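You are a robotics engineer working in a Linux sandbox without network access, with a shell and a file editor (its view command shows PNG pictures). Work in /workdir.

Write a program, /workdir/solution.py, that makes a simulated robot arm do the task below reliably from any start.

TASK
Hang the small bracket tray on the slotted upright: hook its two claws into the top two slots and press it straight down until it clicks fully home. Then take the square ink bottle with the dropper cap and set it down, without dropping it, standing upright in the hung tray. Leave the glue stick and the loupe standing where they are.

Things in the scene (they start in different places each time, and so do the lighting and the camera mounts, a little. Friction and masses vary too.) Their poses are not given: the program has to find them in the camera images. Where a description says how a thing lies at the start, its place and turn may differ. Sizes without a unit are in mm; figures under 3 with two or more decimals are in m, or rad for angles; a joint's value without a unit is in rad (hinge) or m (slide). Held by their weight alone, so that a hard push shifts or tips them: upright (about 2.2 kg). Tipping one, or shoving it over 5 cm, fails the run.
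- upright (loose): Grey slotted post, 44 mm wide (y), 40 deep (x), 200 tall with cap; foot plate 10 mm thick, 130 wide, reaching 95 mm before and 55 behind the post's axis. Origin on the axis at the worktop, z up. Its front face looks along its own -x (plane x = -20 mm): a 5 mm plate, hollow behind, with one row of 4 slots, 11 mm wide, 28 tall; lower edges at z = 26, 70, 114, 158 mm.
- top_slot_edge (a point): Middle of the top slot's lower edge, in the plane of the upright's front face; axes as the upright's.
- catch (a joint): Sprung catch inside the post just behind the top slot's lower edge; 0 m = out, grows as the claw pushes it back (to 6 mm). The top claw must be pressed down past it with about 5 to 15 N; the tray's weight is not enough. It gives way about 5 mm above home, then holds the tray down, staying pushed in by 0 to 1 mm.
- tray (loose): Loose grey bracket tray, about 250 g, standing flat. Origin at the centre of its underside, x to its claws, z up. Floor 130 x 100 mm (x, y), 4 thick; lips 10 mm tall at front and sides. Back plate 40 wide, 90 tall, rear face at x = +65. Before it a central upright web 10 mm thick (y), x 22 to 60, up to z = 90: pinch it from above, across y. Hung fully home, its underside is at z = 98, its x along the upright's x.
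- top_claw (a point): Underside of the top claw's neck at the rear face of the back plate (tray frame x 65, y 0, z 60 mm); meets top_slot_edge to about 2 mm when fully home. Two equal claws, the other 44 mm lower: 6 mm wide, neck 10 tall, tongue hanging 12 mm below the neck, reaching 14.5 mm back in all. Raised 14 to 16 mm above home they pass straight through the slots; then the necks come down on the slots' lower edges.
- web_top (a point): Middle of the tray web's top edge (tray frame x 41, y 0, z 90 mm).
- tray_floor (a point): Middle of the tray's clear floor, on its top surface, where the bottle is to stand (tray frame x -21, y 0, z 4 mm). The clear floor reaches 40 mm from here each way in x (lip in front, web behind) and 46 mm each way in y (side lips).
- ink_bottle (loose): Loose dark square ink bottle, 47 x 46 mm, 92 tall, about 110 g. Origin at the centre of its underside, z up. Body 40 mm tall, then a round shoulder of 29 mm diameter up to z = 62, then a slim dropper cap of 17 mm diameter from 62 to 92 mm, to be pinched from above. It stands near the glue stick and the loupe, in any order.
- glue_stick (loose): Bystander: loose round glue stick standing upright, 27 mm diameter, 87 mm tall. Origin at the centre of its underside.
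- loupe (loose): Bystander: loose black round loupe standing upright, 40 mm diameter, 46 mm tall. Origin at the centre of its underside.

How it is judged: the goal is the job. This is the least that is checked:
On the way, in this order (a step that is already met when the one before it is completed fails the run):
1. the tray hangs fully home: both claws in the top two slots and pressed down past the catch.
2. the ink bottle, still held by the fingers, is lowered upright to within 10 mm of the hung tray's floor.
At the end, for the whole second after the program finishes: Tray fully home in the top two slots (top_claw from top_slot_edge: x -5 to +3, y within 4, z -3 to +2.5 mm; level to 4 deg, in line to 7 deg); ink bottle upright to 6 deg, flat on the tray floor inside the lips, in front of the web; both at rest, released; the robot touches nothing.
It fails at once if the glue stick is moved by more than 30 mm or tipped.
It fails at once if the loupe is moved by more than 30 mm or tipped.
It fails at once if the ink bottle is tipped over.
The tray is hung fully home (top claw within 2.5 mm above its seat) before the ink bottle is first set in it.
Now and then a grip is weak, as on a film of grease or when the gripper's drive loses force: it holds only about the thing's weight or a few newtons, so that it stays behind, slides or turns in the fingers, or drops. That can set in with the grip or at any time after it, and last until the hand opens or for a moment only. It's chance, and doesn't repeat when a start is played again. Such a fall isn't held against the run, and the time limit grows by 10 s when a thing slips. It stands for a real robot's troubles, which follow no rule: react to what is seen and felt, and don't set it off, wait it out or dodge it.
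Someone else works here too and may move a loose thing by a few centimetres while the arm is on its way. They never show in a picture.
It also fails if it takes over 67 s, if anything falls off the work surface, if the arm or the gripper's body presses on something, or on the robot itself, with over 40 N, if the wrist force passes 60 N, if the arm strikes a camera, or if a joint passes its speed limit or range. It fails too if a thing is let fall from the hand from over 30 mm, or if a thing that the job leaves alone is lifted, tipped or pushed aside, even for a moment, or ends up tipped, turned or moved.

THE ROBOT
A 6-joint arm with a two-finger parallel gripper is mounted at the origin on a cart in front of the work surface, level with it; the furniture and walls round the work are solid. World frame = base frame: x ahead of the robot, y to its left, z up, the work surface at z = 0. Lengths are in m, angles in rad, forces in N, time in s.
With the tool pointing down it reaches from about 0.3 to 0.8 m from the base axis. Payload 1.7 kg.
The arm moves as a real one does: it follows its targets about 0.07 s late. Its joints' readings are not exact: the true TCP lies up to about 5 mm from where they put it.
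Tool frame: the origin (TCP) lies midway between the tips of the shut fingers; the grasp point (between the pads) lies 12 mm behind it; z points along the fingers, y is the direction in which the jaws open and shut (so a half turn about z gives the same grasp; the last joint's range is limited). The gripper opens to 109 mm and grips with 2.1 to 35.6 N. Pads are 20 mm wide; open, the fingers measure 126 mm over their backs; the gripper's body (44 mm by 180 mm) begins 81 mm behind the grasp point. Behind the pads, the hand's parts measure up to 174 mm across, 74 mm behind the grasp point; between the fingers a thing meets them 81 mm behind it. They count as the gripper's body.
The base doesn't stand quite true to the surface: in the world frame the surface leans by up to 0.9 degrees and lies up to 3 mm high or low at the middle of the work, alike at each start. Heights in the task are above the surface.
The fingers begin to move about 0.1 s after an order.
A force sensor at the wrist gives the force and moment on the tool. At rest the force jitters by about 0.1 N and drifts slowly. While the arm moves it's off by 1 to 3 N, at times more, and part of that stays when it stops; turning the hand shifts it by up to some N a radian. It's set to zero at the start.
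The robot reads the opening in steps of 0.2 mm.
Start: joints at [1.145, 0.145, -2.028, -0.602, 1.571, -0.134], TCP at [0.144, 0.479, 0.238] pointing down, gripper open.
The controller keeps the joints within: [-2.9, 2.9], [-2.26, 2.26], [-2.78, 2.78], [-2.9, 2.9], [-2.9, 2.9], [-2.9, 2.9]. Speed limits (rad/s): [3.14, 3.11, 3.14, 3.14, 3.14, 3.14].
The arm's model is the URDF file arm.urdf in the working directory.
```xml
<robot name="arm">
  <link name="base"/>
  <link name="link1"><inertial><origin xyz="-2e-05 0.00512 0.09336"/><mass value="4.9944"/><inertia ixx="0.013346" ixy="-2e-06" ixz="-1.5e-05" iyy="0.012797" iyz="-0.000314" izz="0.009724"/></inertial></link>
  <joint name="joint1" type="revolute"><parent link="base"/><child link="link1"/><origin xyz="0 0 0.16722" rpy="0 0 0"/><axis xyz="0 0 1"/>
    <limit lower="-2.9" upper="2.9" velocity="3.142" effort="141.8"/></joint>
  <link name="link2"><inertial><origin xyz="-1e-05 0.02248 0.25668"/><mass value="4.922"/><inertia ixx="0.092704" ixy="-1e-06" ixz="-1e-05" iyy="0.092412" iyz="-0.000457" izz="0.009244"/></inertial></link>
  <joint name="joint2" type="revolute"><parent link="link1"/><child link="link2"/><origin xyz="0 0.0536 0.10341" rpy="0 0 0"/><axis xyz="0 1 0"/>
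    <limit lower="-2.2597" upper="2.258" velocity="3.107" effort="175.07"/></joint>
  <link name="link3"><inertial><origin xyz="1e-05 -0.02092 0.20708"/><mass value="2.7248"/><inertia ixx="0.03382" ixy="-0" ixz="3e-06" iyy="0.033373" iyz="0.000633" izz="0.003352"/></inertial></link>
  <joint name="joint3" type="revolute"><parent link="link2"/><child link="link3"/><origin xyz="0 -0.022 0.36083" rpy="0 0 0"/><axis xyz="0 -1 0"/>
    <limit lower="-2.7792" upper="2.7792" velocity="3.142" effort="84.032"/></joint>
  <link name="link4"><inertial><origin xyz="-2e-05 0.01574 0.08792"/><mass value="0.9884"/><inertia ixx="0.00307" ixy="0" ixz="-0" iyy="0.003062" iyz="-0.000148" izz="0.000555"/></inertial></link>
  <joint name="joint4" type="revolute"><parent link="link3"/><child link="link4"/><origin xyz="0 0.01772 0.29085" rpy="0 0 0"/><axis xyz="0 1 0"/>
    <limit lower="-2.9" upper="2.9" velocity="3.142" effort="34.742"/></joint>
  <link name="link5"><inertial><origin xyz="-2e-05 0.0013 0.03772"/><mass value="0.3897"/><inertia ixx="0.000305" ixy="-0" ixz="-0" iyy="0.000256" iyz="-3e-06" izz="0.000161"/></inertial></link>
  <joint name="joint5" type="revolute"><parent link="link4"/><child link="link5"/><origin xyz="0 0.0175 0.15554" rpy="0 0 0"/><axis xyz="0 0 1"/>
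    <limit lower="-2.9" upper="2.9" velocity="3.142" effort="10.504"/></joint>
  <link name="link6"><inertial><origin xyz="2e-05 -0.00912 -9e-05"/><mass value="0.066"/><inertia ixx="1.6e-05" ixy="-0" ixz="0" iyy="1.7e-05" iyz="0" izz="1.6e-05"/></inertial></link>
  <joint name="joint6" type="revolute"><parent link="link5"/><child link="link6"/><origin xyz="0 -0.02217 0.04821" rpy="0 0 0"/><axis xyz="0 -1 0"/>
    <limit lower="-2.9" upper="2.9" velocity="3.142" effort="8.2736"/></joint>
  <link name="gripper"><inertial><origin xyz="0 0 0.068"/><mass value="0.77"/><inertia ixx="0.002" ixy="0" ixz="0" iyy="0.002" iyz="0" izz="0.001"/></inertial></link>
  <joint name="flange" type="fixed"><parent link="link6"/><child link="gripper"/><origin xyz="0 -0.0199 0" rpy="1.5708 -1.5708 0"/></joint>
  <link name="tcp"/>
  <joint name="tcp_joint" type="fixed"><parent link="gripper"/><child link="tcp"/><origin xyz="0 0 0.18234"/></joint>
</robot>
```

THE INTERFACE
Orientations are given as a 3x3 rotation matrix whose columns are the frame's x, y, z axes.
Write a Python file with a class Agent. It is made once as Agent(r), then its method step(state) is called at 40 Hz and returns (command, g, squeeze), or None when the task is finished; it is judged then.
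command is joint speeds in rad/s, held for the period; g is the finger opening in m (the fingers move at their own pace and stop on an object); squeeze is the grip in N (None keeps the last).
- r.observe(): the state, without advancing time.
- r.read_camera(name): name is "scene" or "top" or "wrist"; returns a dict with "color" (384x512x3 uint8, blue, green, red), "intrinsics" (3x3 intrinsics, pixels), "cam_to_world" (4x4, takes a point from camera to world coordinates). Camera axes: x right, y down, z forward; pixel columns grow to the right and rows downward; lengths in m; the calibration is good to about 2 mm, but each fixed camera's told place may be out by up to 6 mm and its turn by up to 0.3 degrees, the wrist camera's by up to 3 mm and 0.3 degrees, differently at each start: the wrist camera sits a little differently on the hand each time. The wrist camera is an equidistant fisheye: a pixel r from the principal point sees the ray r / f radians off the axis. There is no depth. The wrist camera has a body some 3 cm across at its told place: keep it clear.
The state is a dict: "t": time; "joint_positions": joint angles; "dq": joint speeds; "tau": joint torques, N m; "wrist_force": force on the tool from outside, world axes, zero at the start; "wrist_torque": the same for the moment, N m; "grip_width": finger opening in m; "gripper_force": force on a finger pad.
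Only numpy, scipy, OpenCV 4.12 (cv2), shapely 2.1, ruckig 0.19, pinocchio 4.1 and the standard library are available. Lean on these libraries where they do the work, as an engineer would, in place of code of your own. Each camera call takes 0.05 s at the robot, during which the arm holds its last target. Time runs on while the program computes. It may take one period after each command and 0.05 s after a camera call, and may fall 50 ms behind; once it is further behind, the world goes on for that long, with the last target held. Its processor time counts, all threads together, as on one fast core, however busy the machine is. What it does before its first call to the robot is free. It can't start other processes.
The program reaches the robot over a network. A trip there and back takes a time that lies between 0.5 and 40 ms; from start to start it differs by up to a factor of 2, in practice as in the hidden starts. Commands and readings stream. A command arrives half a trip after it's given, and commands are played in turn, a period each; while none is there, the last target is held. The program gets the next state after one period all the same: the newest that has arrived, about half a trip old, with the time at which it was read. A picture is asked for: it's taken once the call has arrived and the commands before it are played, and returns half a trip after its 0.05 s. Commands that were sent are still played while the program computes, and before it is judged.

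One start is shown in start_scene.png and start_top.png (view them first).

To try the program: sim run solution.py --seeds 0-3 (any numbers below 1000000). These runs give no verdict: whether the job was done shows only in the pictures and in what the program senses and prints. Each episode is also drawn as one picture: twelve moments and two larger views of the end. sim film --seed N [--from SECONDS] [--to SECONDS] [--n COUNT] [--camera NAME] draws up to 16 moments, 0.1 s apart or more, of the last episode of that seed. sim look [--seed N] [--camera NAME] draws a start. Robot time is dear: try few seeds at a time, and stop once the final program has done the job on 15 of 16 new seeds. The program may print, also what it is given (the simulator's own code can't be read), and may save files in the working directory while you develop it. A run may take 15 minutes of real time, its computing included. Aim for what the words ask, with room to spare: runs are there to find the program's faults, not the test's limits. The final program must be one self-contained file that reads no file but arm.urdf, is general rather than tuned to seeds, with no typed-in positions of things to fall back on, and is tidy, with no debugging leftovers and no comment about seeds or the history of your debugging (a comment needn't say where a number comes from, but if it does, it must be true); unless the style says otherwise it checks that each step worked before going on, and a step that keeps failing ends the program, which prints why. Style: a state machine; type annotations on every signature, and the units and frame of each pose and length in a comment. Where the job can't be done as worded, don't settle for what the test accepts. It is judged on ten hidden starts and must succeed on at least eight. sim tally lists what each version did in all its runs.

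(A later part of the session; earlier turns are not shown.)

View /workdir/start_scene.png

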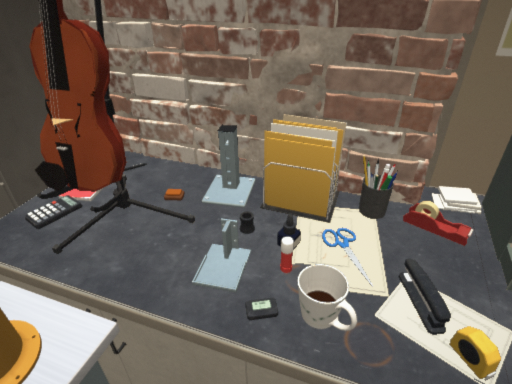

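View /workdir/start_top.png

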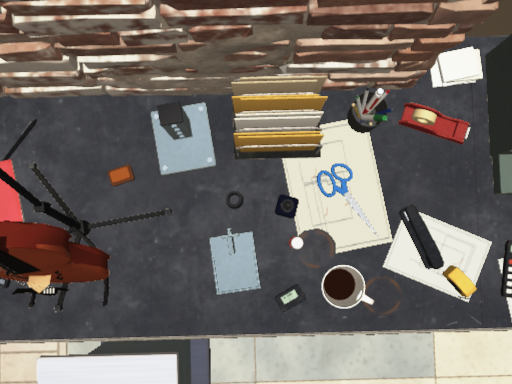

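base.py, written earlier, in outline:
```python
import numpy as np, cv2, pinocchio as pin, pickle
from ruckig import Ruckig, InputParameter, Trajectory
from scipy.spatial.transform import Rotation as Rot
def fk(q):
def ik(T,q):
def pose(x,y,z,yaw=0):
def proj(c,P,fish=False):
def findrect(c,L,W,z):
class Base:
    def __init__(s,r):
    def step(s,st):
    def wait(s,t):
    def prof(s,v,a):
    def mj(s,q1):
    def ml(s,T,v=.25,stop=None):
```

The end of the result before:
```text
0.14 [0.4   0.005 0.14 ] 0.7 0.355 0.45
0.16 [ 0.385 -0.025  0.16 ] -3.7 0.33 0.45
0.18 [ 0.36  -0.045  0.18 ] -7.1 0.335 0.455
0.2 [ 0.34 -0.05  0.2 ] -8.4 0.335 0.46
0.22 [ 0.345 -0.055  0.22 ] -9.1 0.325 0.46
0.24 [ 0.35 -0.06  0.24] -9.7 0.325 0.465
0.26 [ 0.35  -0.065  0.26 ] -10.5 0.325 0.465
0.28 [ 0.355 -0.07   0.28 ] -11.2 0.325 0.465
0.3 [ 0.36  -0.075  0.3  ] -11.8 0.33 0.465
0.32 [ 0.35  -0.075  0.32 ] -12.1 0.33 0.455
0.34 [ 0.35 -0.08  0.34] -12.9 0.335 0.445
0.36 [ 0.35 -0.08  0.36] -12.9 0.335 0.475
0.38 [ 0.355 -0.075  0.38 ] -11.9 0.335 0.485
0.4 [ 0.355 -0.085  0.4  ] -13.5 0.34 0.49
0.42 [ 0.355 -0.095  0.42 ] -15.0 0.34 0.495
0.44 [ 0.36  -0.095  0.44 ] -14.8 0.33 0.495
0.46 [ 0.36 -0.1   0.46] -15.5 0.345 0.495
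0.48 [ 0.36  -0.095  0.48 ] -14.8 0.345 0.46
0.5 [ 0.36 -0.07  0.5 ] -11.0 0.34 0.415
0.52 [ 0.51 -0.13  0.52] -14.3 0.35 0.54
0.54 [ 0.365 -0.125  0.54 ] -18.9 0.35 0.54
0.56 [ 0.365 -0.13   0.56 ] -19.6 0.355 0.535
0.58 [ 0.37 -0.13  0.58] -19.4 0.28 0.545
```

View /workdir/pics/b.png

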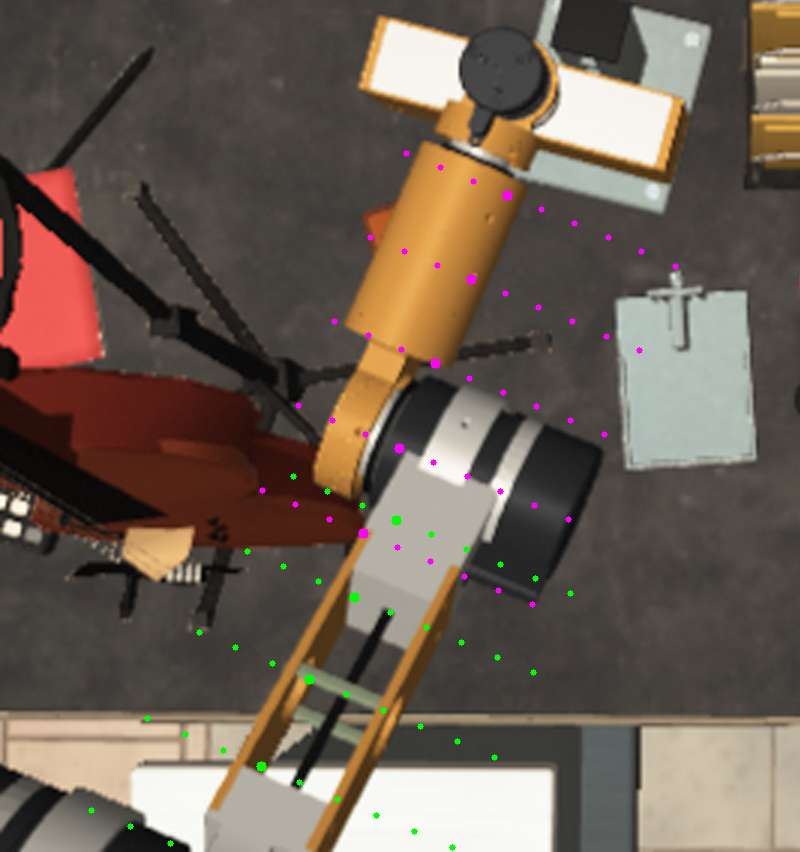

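```bash
cd /workdir; python3 - <<'E'
import pickle,cv2,numpy as np
S,L=pickle.load(open('data/survey0.pkl','rb'))
def cr(i,x,y,w):
    return (255*(cv2.resize(S[i]['wrist']['color'][y:y+w,x:x+w],(560,560),interpolation=cv2.INTER_CUBIC)/255)**.7).astype('u1')
cv2.imwrite('pics/b.png',np.vstack([np.hstack([cr(4,160,30,170),cr(5,150,70,200),cr(6,150,140,190)]),np.hstack([cr(4,400,20,110),cr(7,210,75,100),cr(8,205,100,100)]),np.hstack([cr(10,160,0,170),cr(11,160,40,170),cr(9,280,130,150)])]))
E
```

View /workdir/pics/b.png

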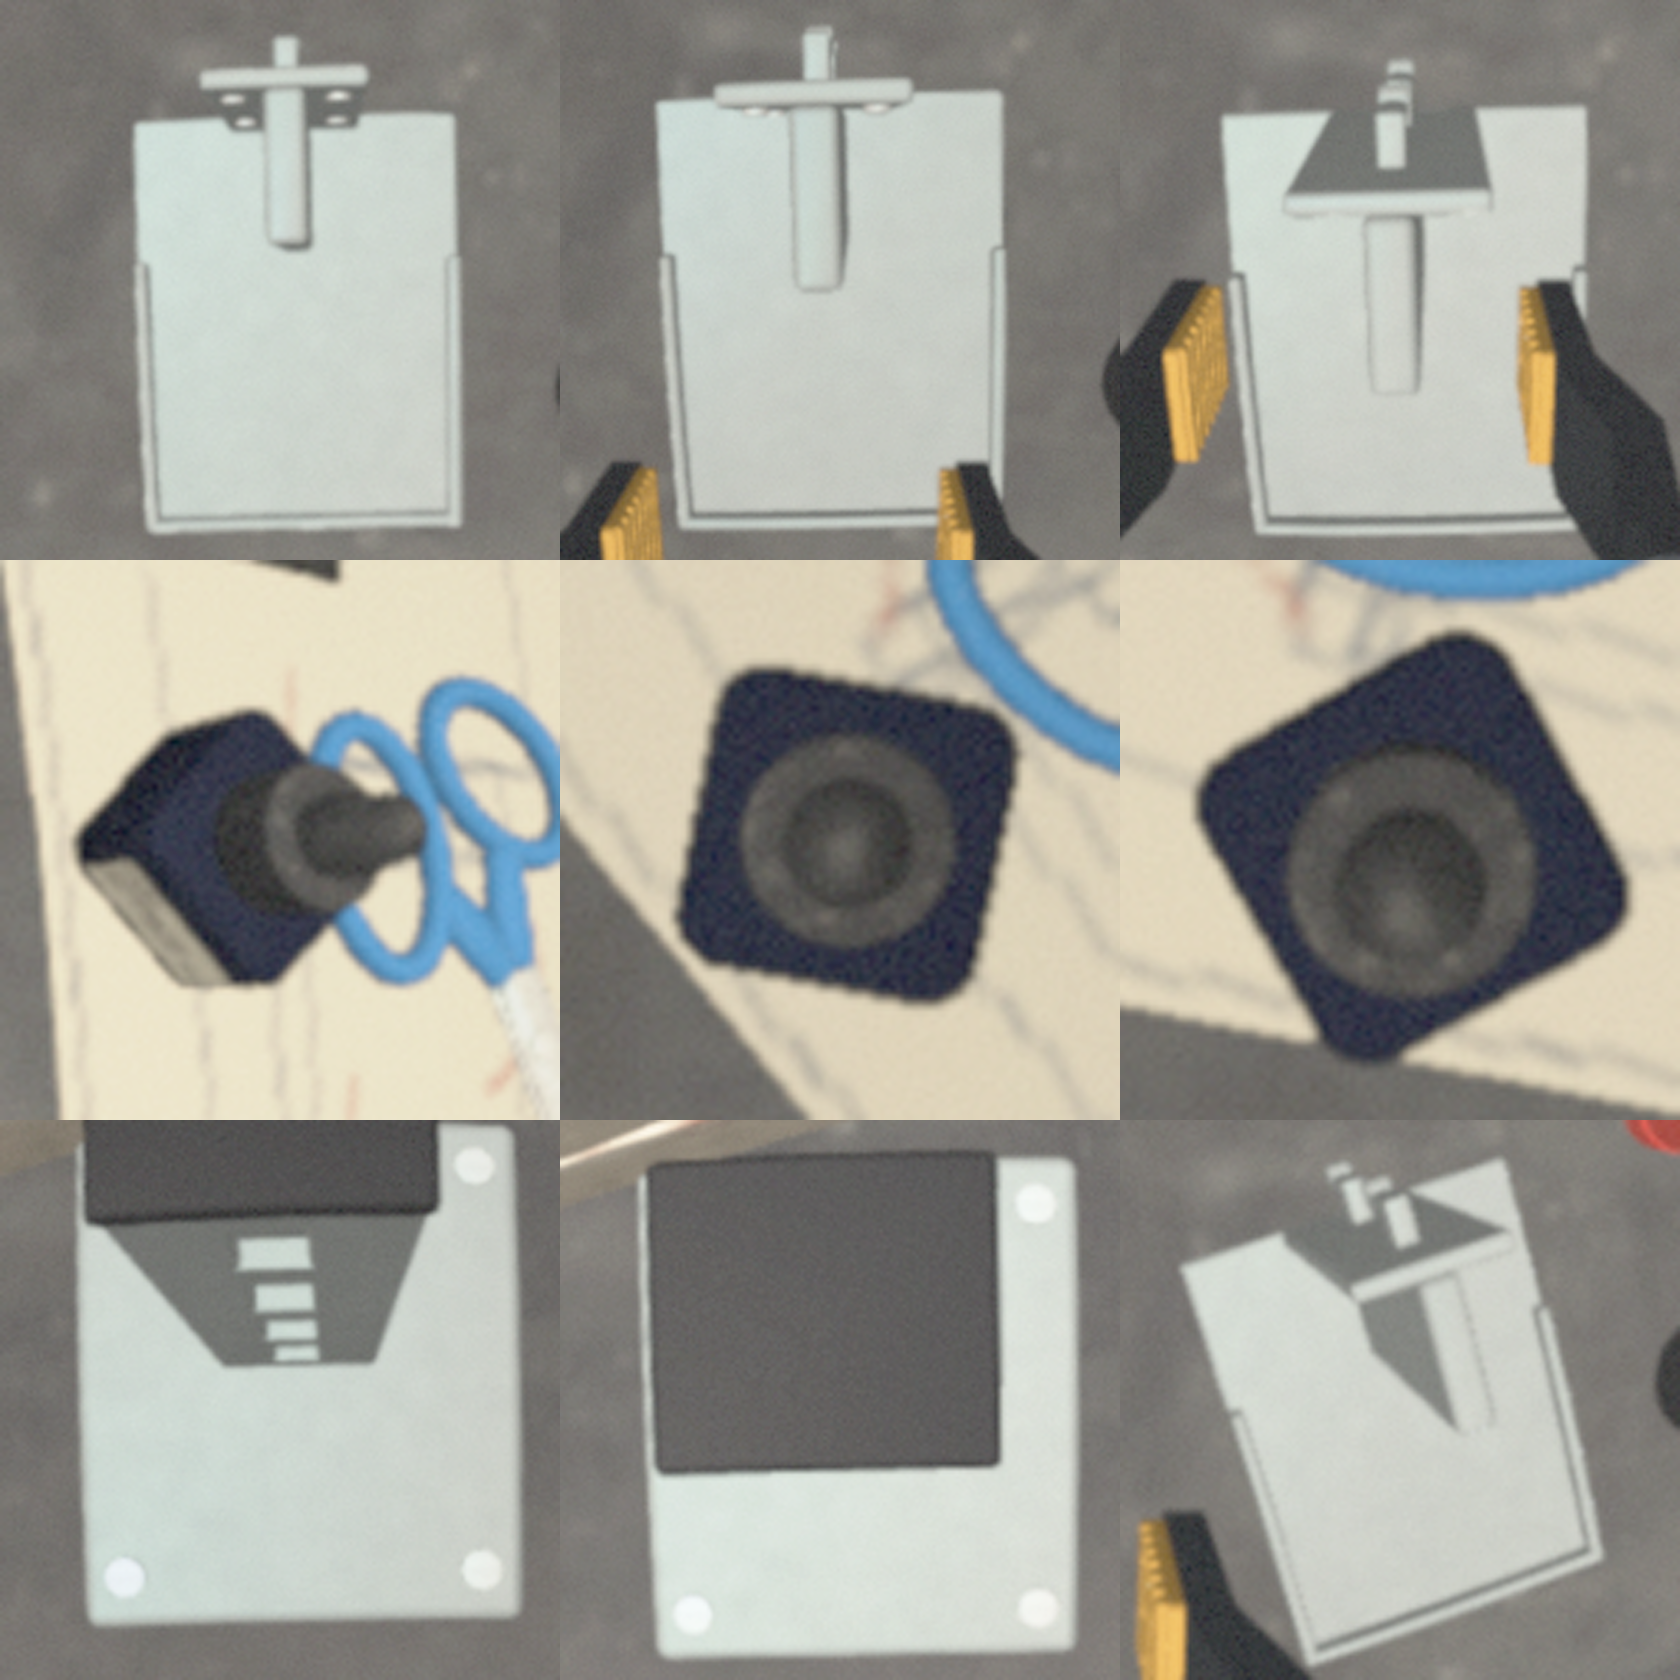

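```bash
cd /workdir; python3 -c "import matplotlib" ; cat > plot.py <<'E'
import cv2,numpy as np
def plot(t,series,fn='pics/b.png',W=1600,H=260):
    out=[]
    for name,Y in series:
        Y=np.asarray(Y,float).reshape(len(t),-1);im=np.full((H,W,3),255,'u1');lo,hi=Y.min(),Y.max()+1e-9
        X=(np.asarray(t)-t[0])/(t[-1]-t[0])*(W-70)+60
        for v in np.linspace(lo,hi,6):
            y=int(H-15-(v-lo)/(hi-lo)*(H-30));cv2.line(im,(60,y),(W,y),(225,)*3);cv2.putText(im,f'{v:.4g}',(0,y+4),0,.4,(0,0,0))
        for s in np.arange(np.ceil(t[0]),t[-1]):
            x=int((s-t[0])/(t[-1]-t[0])*(W-70)+60);cv2.line(im,(x,0),(x,H),(225,)*3);cv2.putText(im,f'{s:.0f}',(x,H-2),0,.4,(0,0,0))
        for k in range(Y.shape[1]):
            cv2.polylines(im,[np.c_[X,H-15-(Y[:,k]-lo)/(hi-lo)*(H-30)].astype('i4')],False,[(0,0,255),(0,160,0),(255,0,0),(0,0,0)][k%4],1,cv2.LINE_AA)
        cv2.putText(im,name,(70,15),0,.5,(0,0,0));out.append(im)
    cv2.imwrite(fn,np.vstack(out))
E
python3 - <<'E'
from base import *;from plot import plot
S,L=pickle.load(open('data/survey0.pkl','rb'))
L=L[330:]
t=[s['t'] for s,q in L]
e=np.array([(fk(s['joint_positions'])-fk(q))[:3,3]*1e3 for s,q in L])
plot(t,[('err',e.clip(-4,4)),('qerr',np.array([(s['joint_positions']-q)[:4]*1e3 for s,q in L]).clip(-6,6)),('cmd',[fk(q)[:3,3] for s,q in L]),('F',[s['wrist_force'] for s,q in L]),('M',[s['wrist_torque'] for s,q in L])])
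for d in S: print((np.linalg.inv(fk(d['state']['joint_positions']))@d['wrist']['cam_to_world'])[:3,3].round(4))
E
```

View /workdir/pics/b.png

```text
[ 0.0672  0.0136 -0.1621]
[ 0.0672  0.0136 -0.1621]
[ 0.0672  0.0136 -0.1621]
[ 0.0672  0.0136 -0.1621]
[ 0.0672  0.0136 -0.1621]
[ 0.0672  0.0137 -0.1621]
[ 0.0672  0.0136 -0.1621]
[ 0.0672  0.0137 -0.1621]
[ 0.0672  0.0136 -0.1621]
[ 0.0672  0.0137 -0.1621]
[ 0.0672  0.0136 -0.1621]
[ 0.0672  0.0136 -0.1621]
Traceback (most recent call last):
  File "<string>", line 1, in <module>
    import matplotlib
ModuleNotFoundError: No module named 'matplotlib'
```

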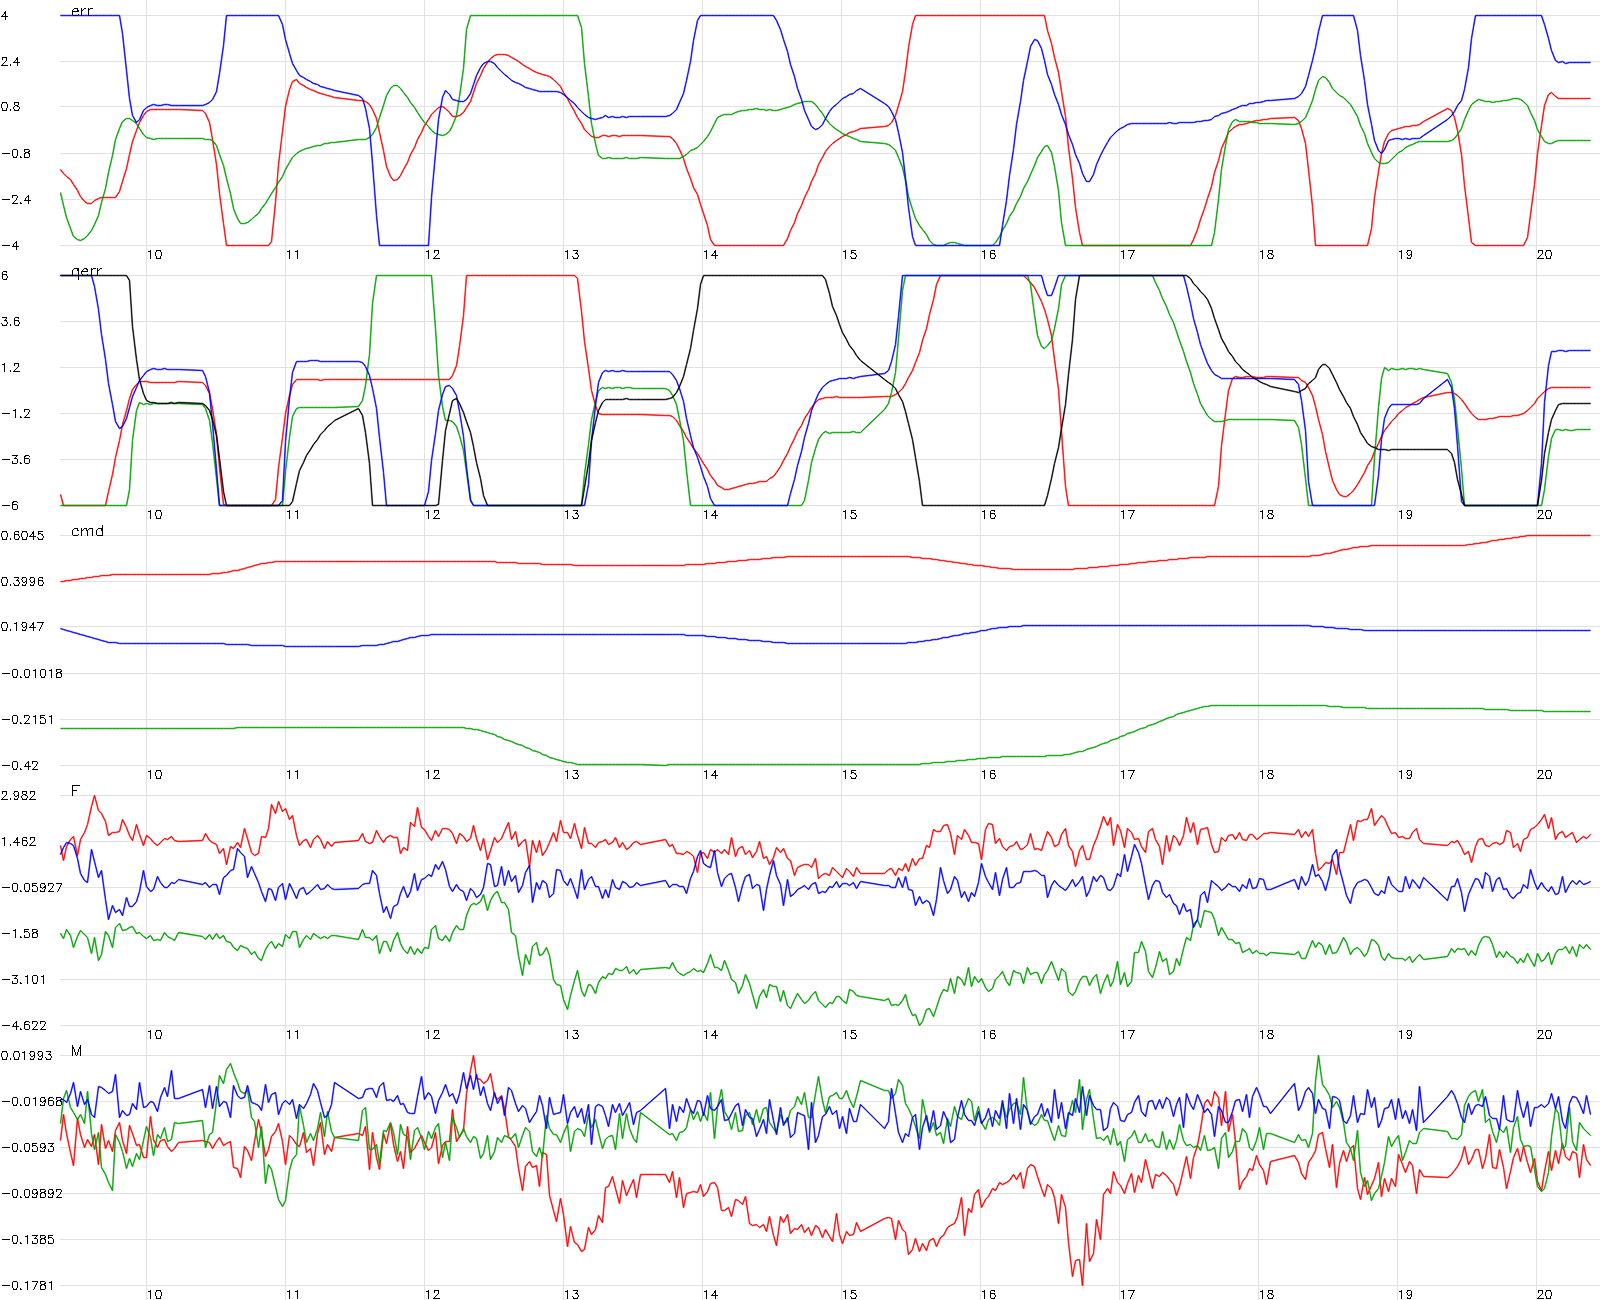

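```bash
cd /workdir; cat > p1.py <<'E'
"""Hang the bracket tray on the slotted upright, then stand the ink bottle in it.

Units are m, rad, N and s unless a comment says mm. A pose is a 4x4 matrix that takes points from a thing's own
frame to the world (base) frame, unless its comment names another frame.
"""
from __future__ import annotations

from collections import Counter, deque
from collections.abc import Callable, Generator, Sequence
from dataclasses import dataclass
from enum import Enum, auto
from itertools import product
from typing import Any

import cv2
import numpy as np
import pinocchio as pin
from ruckig import InputParameter, Ruckig, Trajectory
from scipy.optimize import least_squares
from shapely.geometry import Point, Polygon, box

cv2.setNumThreads(1)

Array = np.ndarray
MM = 1e-3  # m
DEG = np.pi / 180  # rad
PERIOD = 0.025  # s


# ---------------------------------------------------------------------------------------------------- geometry

def pose(x: float = 0.0, y: float = 0.0, z: float = 0.0, yaw: float = 0.0, pitch: float = 0.0) -> Array:
    """Pose at x, y, z (m), turned by yaw about z and then by pitch about its own y (rad)."""
    return pin.SE3(pin.rpy.rpyToMatrix(0.0, float(pitch), float(yaw)), np.array([x, y, z], float)).homogeneous


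def inverse(frame: Array) -> Array:
    return np.linalg.inv(frame)


def apply(frame: Array, points: Array) -> Array:
    """Points (m) given in `frame`, expressed in its parent frame."""
    return points @ frame[:3, :3].T + frame[:3, 3]


def yaw_of(frame: Array) -> float:
    """Heading of a frame's x axis about its parent's z axis, rad."""
    return float(np.arctan2(frame[1, 0], frame[0, 0]))


def tilt_of(frame: Array) -> float:
    """Angle between a frame's z axis and its parent's, rad."""
    return float(np.arccos(np.clip(frame[2, 2], -1.0, 1.0)))


def levelled(frame: Array) -> Array:
    return pose(*frame[:3, 3], yaw_of(frame))


def shifted(frame: Array, x: float = 0.0, y: float = 0.0, z: float = 0.0) -> Array:
    """The frame moved along its parent's axes, m."""
    return pose(x, y, z) @ frame


def distance(a: Array, b: Array) -> float:
    """Distance between the origins of two poses, m."""
    return float(np.linalg.norm(a[:3, 3] - b[:3, 3]))


DOWN = np.diag([1.0, -1.0, -1.0, 1.0])  # tool frame pointing down, its camera on the +x side of the parent frame


# ------------------------------------------------------------------------------------------------------ shapes

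DARK, BRIGHT, BACKGROUND, HAND = range(4)  # what a camera ray can end on


@dataclass
class Shape:
    """A thing as boxes, whose tops are lit and whose sides are dark, and as points on its edges. Own frame, m."""
    boxes: Array  # (B, 2, 3) low and high corners
    tops: Array  # (B,) shade of each box's top face
    points: Array  # (N, 3)
    tangents: Array  # (N, 3) unit vectors along the edges


def box_shape(parts: Sequence[tuple[float, ...]]) -> Shape:
    """Shape from rows (x0, x1, y0, y1, z0, z1, shade of the top, spacing of the edge points), in mm."""
    boxes = np.array([np.reshape(part[:6], (3, 2)).T for part in parts]) * MM
    points, tangents = [], []
    for corners, part in zip(boxes, parts):
        for axis, i, j in product(range(3), range(2), range(2)):
            start, stop = corners[0, axis] + 1.5 * MM, corners[1, axis] - 1.5 * MM
            for along in np.linspace(start, stop, max(int((stop - start) / (part[7] * MM)), 0) + 1):
                points.append(np.roll([along, corners[i, (axis + 1) % 3], corners[j, (axis + 2) % 3]], axis))
                tangents.append(np.eye(3)[axis])
    return Shape(boxes, np.array([part[6] for part in parts]), np.array(points), np.array(tangents))


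TRAY = box_shape([
    (-65, 65, -50, 50, 0, 4, BRIGHT, 4),  # floor
    (-65, -62, -50, 50, 4, 14, BRIGHT, 6),  # lips
    (-65, 20, -50, -47, 4, 14, BRIGHT, 6),
    (-65, 20, 47, 50, 4, 14, BRIGHT, 6),
    (60, 65, -20, 20, 4, 90, BRIGHT, 3),  # back plate
    (22, 60, -5, 5, 4, 90, BRIGHT, 6),  # web
    (65, 76, -3, 3, 60, 70, BRIGHT, 1.5),  # claws
    (65, 76, -3, 3, 16, 26, BRIGHT, 3),
])
UPRIGHT = box_shape([
    (-95, 55, -65, 65, 0, 10, BRIGHT, 5),  # foot plate
    (-20, 20, -22, 22, 10, 196, DARK, 6),  # post
    (-20, 20, -22, 22, 196, 200, DARK, 1.5),  # cap
])


def hand_boxes(width: float) -> Array:
    """Boxes (tool frame, m) that cover the hand in the wrist picture, at a finger opening `width` (m)."""
    half = width / 2 / MM
    right = [(-12, 12, half - 1, half + 11, -28, 2), (-13, 13, half + 2, half + 22, -48, -20),
             (-14, 14, half + 6, half + 36, -90, -40)]
    left = [(x0, x1, -y1, -y0, z0, z1) for x0, x1, y0, y1, z0, z1 in right]
    body = [(-40, 27, -120, 120, -140, -90), (-40, 18, -120, 120, -90, -80)]
    return np.array([np.reshape(row, (3, 2)).T for row in right + left + body]) * MM


# ------------------------------------------------------------------------------------------------------ vision

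@dataclass
class View:
    """One picture and its camera. `tool` (pose) and `width` (finger opening, m) come with wrist pictures."""
    color: Array
    intrinsics: Array
    camera: Array
    tool: Array | None = None
    width: float = 0.0

    def project(self, points: Array) -> Array:
        """Pixels of world points (m)."""
        local = (points - self.camera[:3, 3]) @ self.camera[:3, :3]
        if self.tool is None:
            scale = 1 / local[..., 2]
        else:
            radius = np.hypot(local[..., 0], local[..., 1]) + 1e-12
            scale = np.arctan2(radius, local[..., 2]) / radius
        return local[..., :2] * scale[..., None] * np.diag(self.intrinsics)[:2] + self.intrinsics[:2, 2]

    def contains(self, pixels: Array, margin: float) -> Array:
        return ((pixels >= margin) & (pixels < np.array(self.color.shape[1::-1]) - 1 - margin)).all(-1)

    def sample(self, pixels: Array) -> Array:
        """Colours at a 2-d array of pixels."""
        return cv2.remap(self.color.astype(np.float32), pixels.astype(np.float32), None, cv2.INTER_LINEAR,
                         borderMode=cv2.BORDER_REPLICATE)


Placed = tuple[Shape, Array]  # a shape and its pose


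def cast(view: View, targets: Array, things: Sequence[Placed]) -> tuple[Array, Array]:
    """Shade met by the ray through each world point (m), and how far along it: 1 is at the point itself."""
    groups = [(shape.boxes, shape.tops, DARK, frame) for shape, frame in things]
    if view.tool is not None:
        boxes = hand_boxes(view.width)
        groups.append((boxes, np.full(len(boxes), HAND), HAND, view.tool))
    shade, depth = np.full(len(targets), BACKGROUND), np.full(len(targets), np.inf)
    for boxes, tops, sides, frame in groups:
        eye = apply(inverse(frame), view.camera[:3, 3])
        slowness = 1 / (apply(inverse(frame), targets) - eye + 1e-12).T
        for corners, top in zip(boxes, tops):
            low, high = (corners - eye)[:, :, None] * slowness
            enter = np.minimum(low, high)
            first = enter.max(0)
            hit = (first < np.maximum(low, high).min(0)) & (first > 0) & (first < depth)
            depth[hit] = first[hit]
            shade[hit] = np.where(enter[2] == first, top, sides)[hit]
    return shade, depth


def visible_edges(view: View, thing: Placed, others: Sequence[Placed]) -> tuple[Array, Array]:
    """Edge points of a thing that part bright from dark in the view, and steps towards bright (own frame, m)."""
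    shape, frame = thing
    points = apply(frame, shape.points)
    rays = points - view.camera[:3, 3]
    across = np.cross(rays, shape.tangents @ frame[:3, :3].T)
    sine = np.linalg.norm(across, axis=1) / np.linalg.norm(rays, axis=1) + 1e-9
    across /= (sine * view.intrinsics[0, 0])[:, None]  # one pixel long
    probes = points + np.array([2.0, 0.1, -0.1, -2.0])[:, None, None] * across
    shade, depth = (a.reshape(4, -1) for a in cast(view, probes.reshape(-1, 3), [thing, *others]))
    bright = shade == BRIGHT
    keep = (bright[0] == bright[1]) & (bright[2] == bright[3]) & (bright[1] != bright[2])
    keep &= (shade != HAND).all(0) & (np.abs(depth[1:3].min(0) - 1) < 0.02) & (sine > 0.05)
    keep &= view.contains(view.project(points), 4)
    towards_bright = np.where(bright[1], 1, -1)[:, None] * across @ frame[:3, :3]
    return shape.points[keep], towards_bright[keep]


def nudged(frame: Array, step: Array) -> Array:
    """The pose moved by step[:3] (m) and turned by step[3:] (rad), both in its own frame."""
    return frame @ pin.SE3(pin.exp3(step[3:]), step[:3]).homogeneous


def edge_normals(view: View, frame: Array, points: Array, across: Array) -> tuple[Array, Array]:
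    """Pixels of edge points (own frame, m) and the unit picture directions of the steps `across` them."""
    pixels = view.project(apply(frame, points))
    normals = view.project(apply(frame, points + across)) - pixels
    return pixels, normals / np.linalg.norm(normals, axis=1, keepdims=True)


def find_edges(view: View, pixels: Array, normals: Array, reach: float, signed: bool) -> tuple[Array, Array]:
    """Offset (px) along each normal to the likeliest edge within `reach` px, and whether there is one."""
    offsets = np.arange(-reach - 1.5, reach + 1.6, 0.5)
    profile = view.sample(pixels[:, None] + offsets[:, None] * normals[:, None])
    change = (profile[:, 4:] - profile[:, :-4]) / 2  # grey levels per px
    slope = change.mean(-1) if signed else np.sqrt((change ** 2).mean(-1))
    offsets = offsets[2:-2]
    before, here, after = slope[:, :-2], slope[:, 1:-1], slope[:, 2:]
    peaks = (here >= before) & (here > after) & (here > (7.0 if signed else 2.5))
    best = (peaks * np.sqrt(np.abs(here)) / (1 + (offsets[1:-1] / reach) ** 2)).argmax(1)
    pick = np.arange(len(pixels)), best
    fraction = 0.5 * (before[pick] - after[pick]) / np.minimum(before[pick] - 2 * here[pick] + after[pick], -1e-6)
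    return offsets[1:-1][best] + 0.5 * fraction, peaks[pick]


def fit_edges(view: View, guess: Array, spread: Array, edges: Callable[[Array], tuple[Array, Array]],
              signed: bool, reaches: Sequence[float]) -> tuple[Array, float]:
    """Pose that lays a thing's edges on the picture's, and the share of its edge points that then match.

    `spread` is how far the guess may be out: along (m) and about (rad) the thing's own x, y, z.
    """
    step, share = np.zeros(6), 0.0
    for reach in reaches:
        frame = nudged(guess, step * spread)
        points, across = edges(frame)
        if len(points) < 20:
            return guess, 0.0
        pixels, normals = edge_normals(view, frame, points, across)
        offsets, found = find_edges(view, pixels, normals, reach, signed)

        def misses(trial: Array) -> Array:
            moved = view.project(apply(nudged(guess, trial * spread), points)) - pixels
            return ((moved * normals).sum(1) - offsets)[found]

        def residuals(trial: Array) -> Array:
            miss, scale = misses(trial), reach / 4
            return np.r_[np.sign(miss) * scale * np.sqrt(np.log1p((miss / scale) ** 2)), trial]

        step = least_squares(residuals, step, method="lm", ftol=1e-3, xtol=1e-3).x
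        share = float((np.abs(misses(step)) < 1.0).sum() / len(points))
    return nudged(guess, step * spread), share


def fit_shape(view: View, shape: Shape, guess: Array, spread: Array, others: Sequence[Placed] = (),
              reaches: Sequence[float] = (10, 5, 2.5, 2)) -> tuple[Array, float]:
    return fit_edges(view, guess, spread, lambda frame: visible_edges(view, (shape, frame), others), True, reaches)

E
cat > t2.py <<'E'
exec(open('p1.py').read())
import pickle,time,base
np.set_printoptions(precision=2,suppress=True,linewidth=160)
def mk(d):
    c=d['wrist'];return View(c['color'],c['intrinsics'],c['cam_to_world'],base.fk(d['state']['joint_positions']),d['state']['grip_width'])
def show(T):return np.r_[T[:3,3]*1e3,np.degrees(pin.rpy.matrixToRpy(T[:3,:3]))]
def draw(v,things,S=3,hand=False):
    im=cv2.resize(v.color,None,fx=S,fy=S,interpolation=cv2.INTER_CUBIC)
    for k,th in enumerate(things):
        p,a=visible_edges(v,th,things[:k]+things[k+1:]);px,n=edge_normals(v,th[1],p,a);o,f=find_edges(v,px,n,2,True)
        for q,oo,ff in zip(px,o,f):cv2.circle(im,tuple(np.round((q+.5)*S-.5).astype(int)),1,(0,200,0) if ff and abs(oo)<.5 else (0,200,255) if ff and abs(oo)<1 else (0,0,255),-1)
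    if hand:
      for b in hand_boxes(v.width):
        for ax,i,j in product(range(3),range(2),range(2)):
            P=np.array([np.roll([a,b[i,(ax+1)%3],b[j,(ax+2)%3]],ax) for a in np.linspace(b[0,ax],b[1,ax],15)])
            cv2.polylines(im,[(v.project(apply(v.tool,P))*S).astype('i4')],False,(255,100,0))
    return im
if __name__=='__main__':
    S,L=pickle.load(open('data/survey0.pkl','rb'))
    sp=np.array([.01,.01,.005,.015,.015,.1]);ims=[]
    for i in(4,5,6,9):
        v=mk(S[i]);t=time.time();T,s=fit_shape(v,TRAY,pose(.45,-.255,0,.052),sp);print(show(T),s,time.time()-t);ims.append(draw(v,[(TRAY,T)],hand=i==6)[:800,(400 if i<9 else 800):][:,:600])
    for i in(10,11):
        v=mk(S[i]);T,s=fit_shape(v,UPRIGHT,pose(.663,-.195,0,-.262)@pose(.02),sp);print(show(T),s);ims.append(draw(v,[(UPRIGHT,T)])[:800,400:1000])
    cv2.imwrite('pics/b.png',np.vstack([np.hstack(ims[:3]),np.hstack(ims[3:])]))
E
python3 t2.py
```

View /workdir/pics/b.png

```text
[ 444.68 -258.78   -8.24    0.26   -0.16    4.26] 0.46153846153846156 0.03182864189147949
[ 446.41 -259.37   -5.39    0.24   -0.04    4.6 ] 0.46601941747572817 0.03554224967956543
[ 444.06 -260.23   -5.25   -0.29    0.25    4.98] 0.4682080924855491 0.029670238494873047
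[ 439.2  -260.32   -9.68    0.48    0.05    3.99] 0.9864253393665159 0.02849292755126953
[ 673.62 -202.46  -10.2     0.11    0.53  -13.91] 0.9058823529411765
[ 673.16 -202.43   -9.91   -0.27    0.04  -13.83] 0.6605504587155964
```

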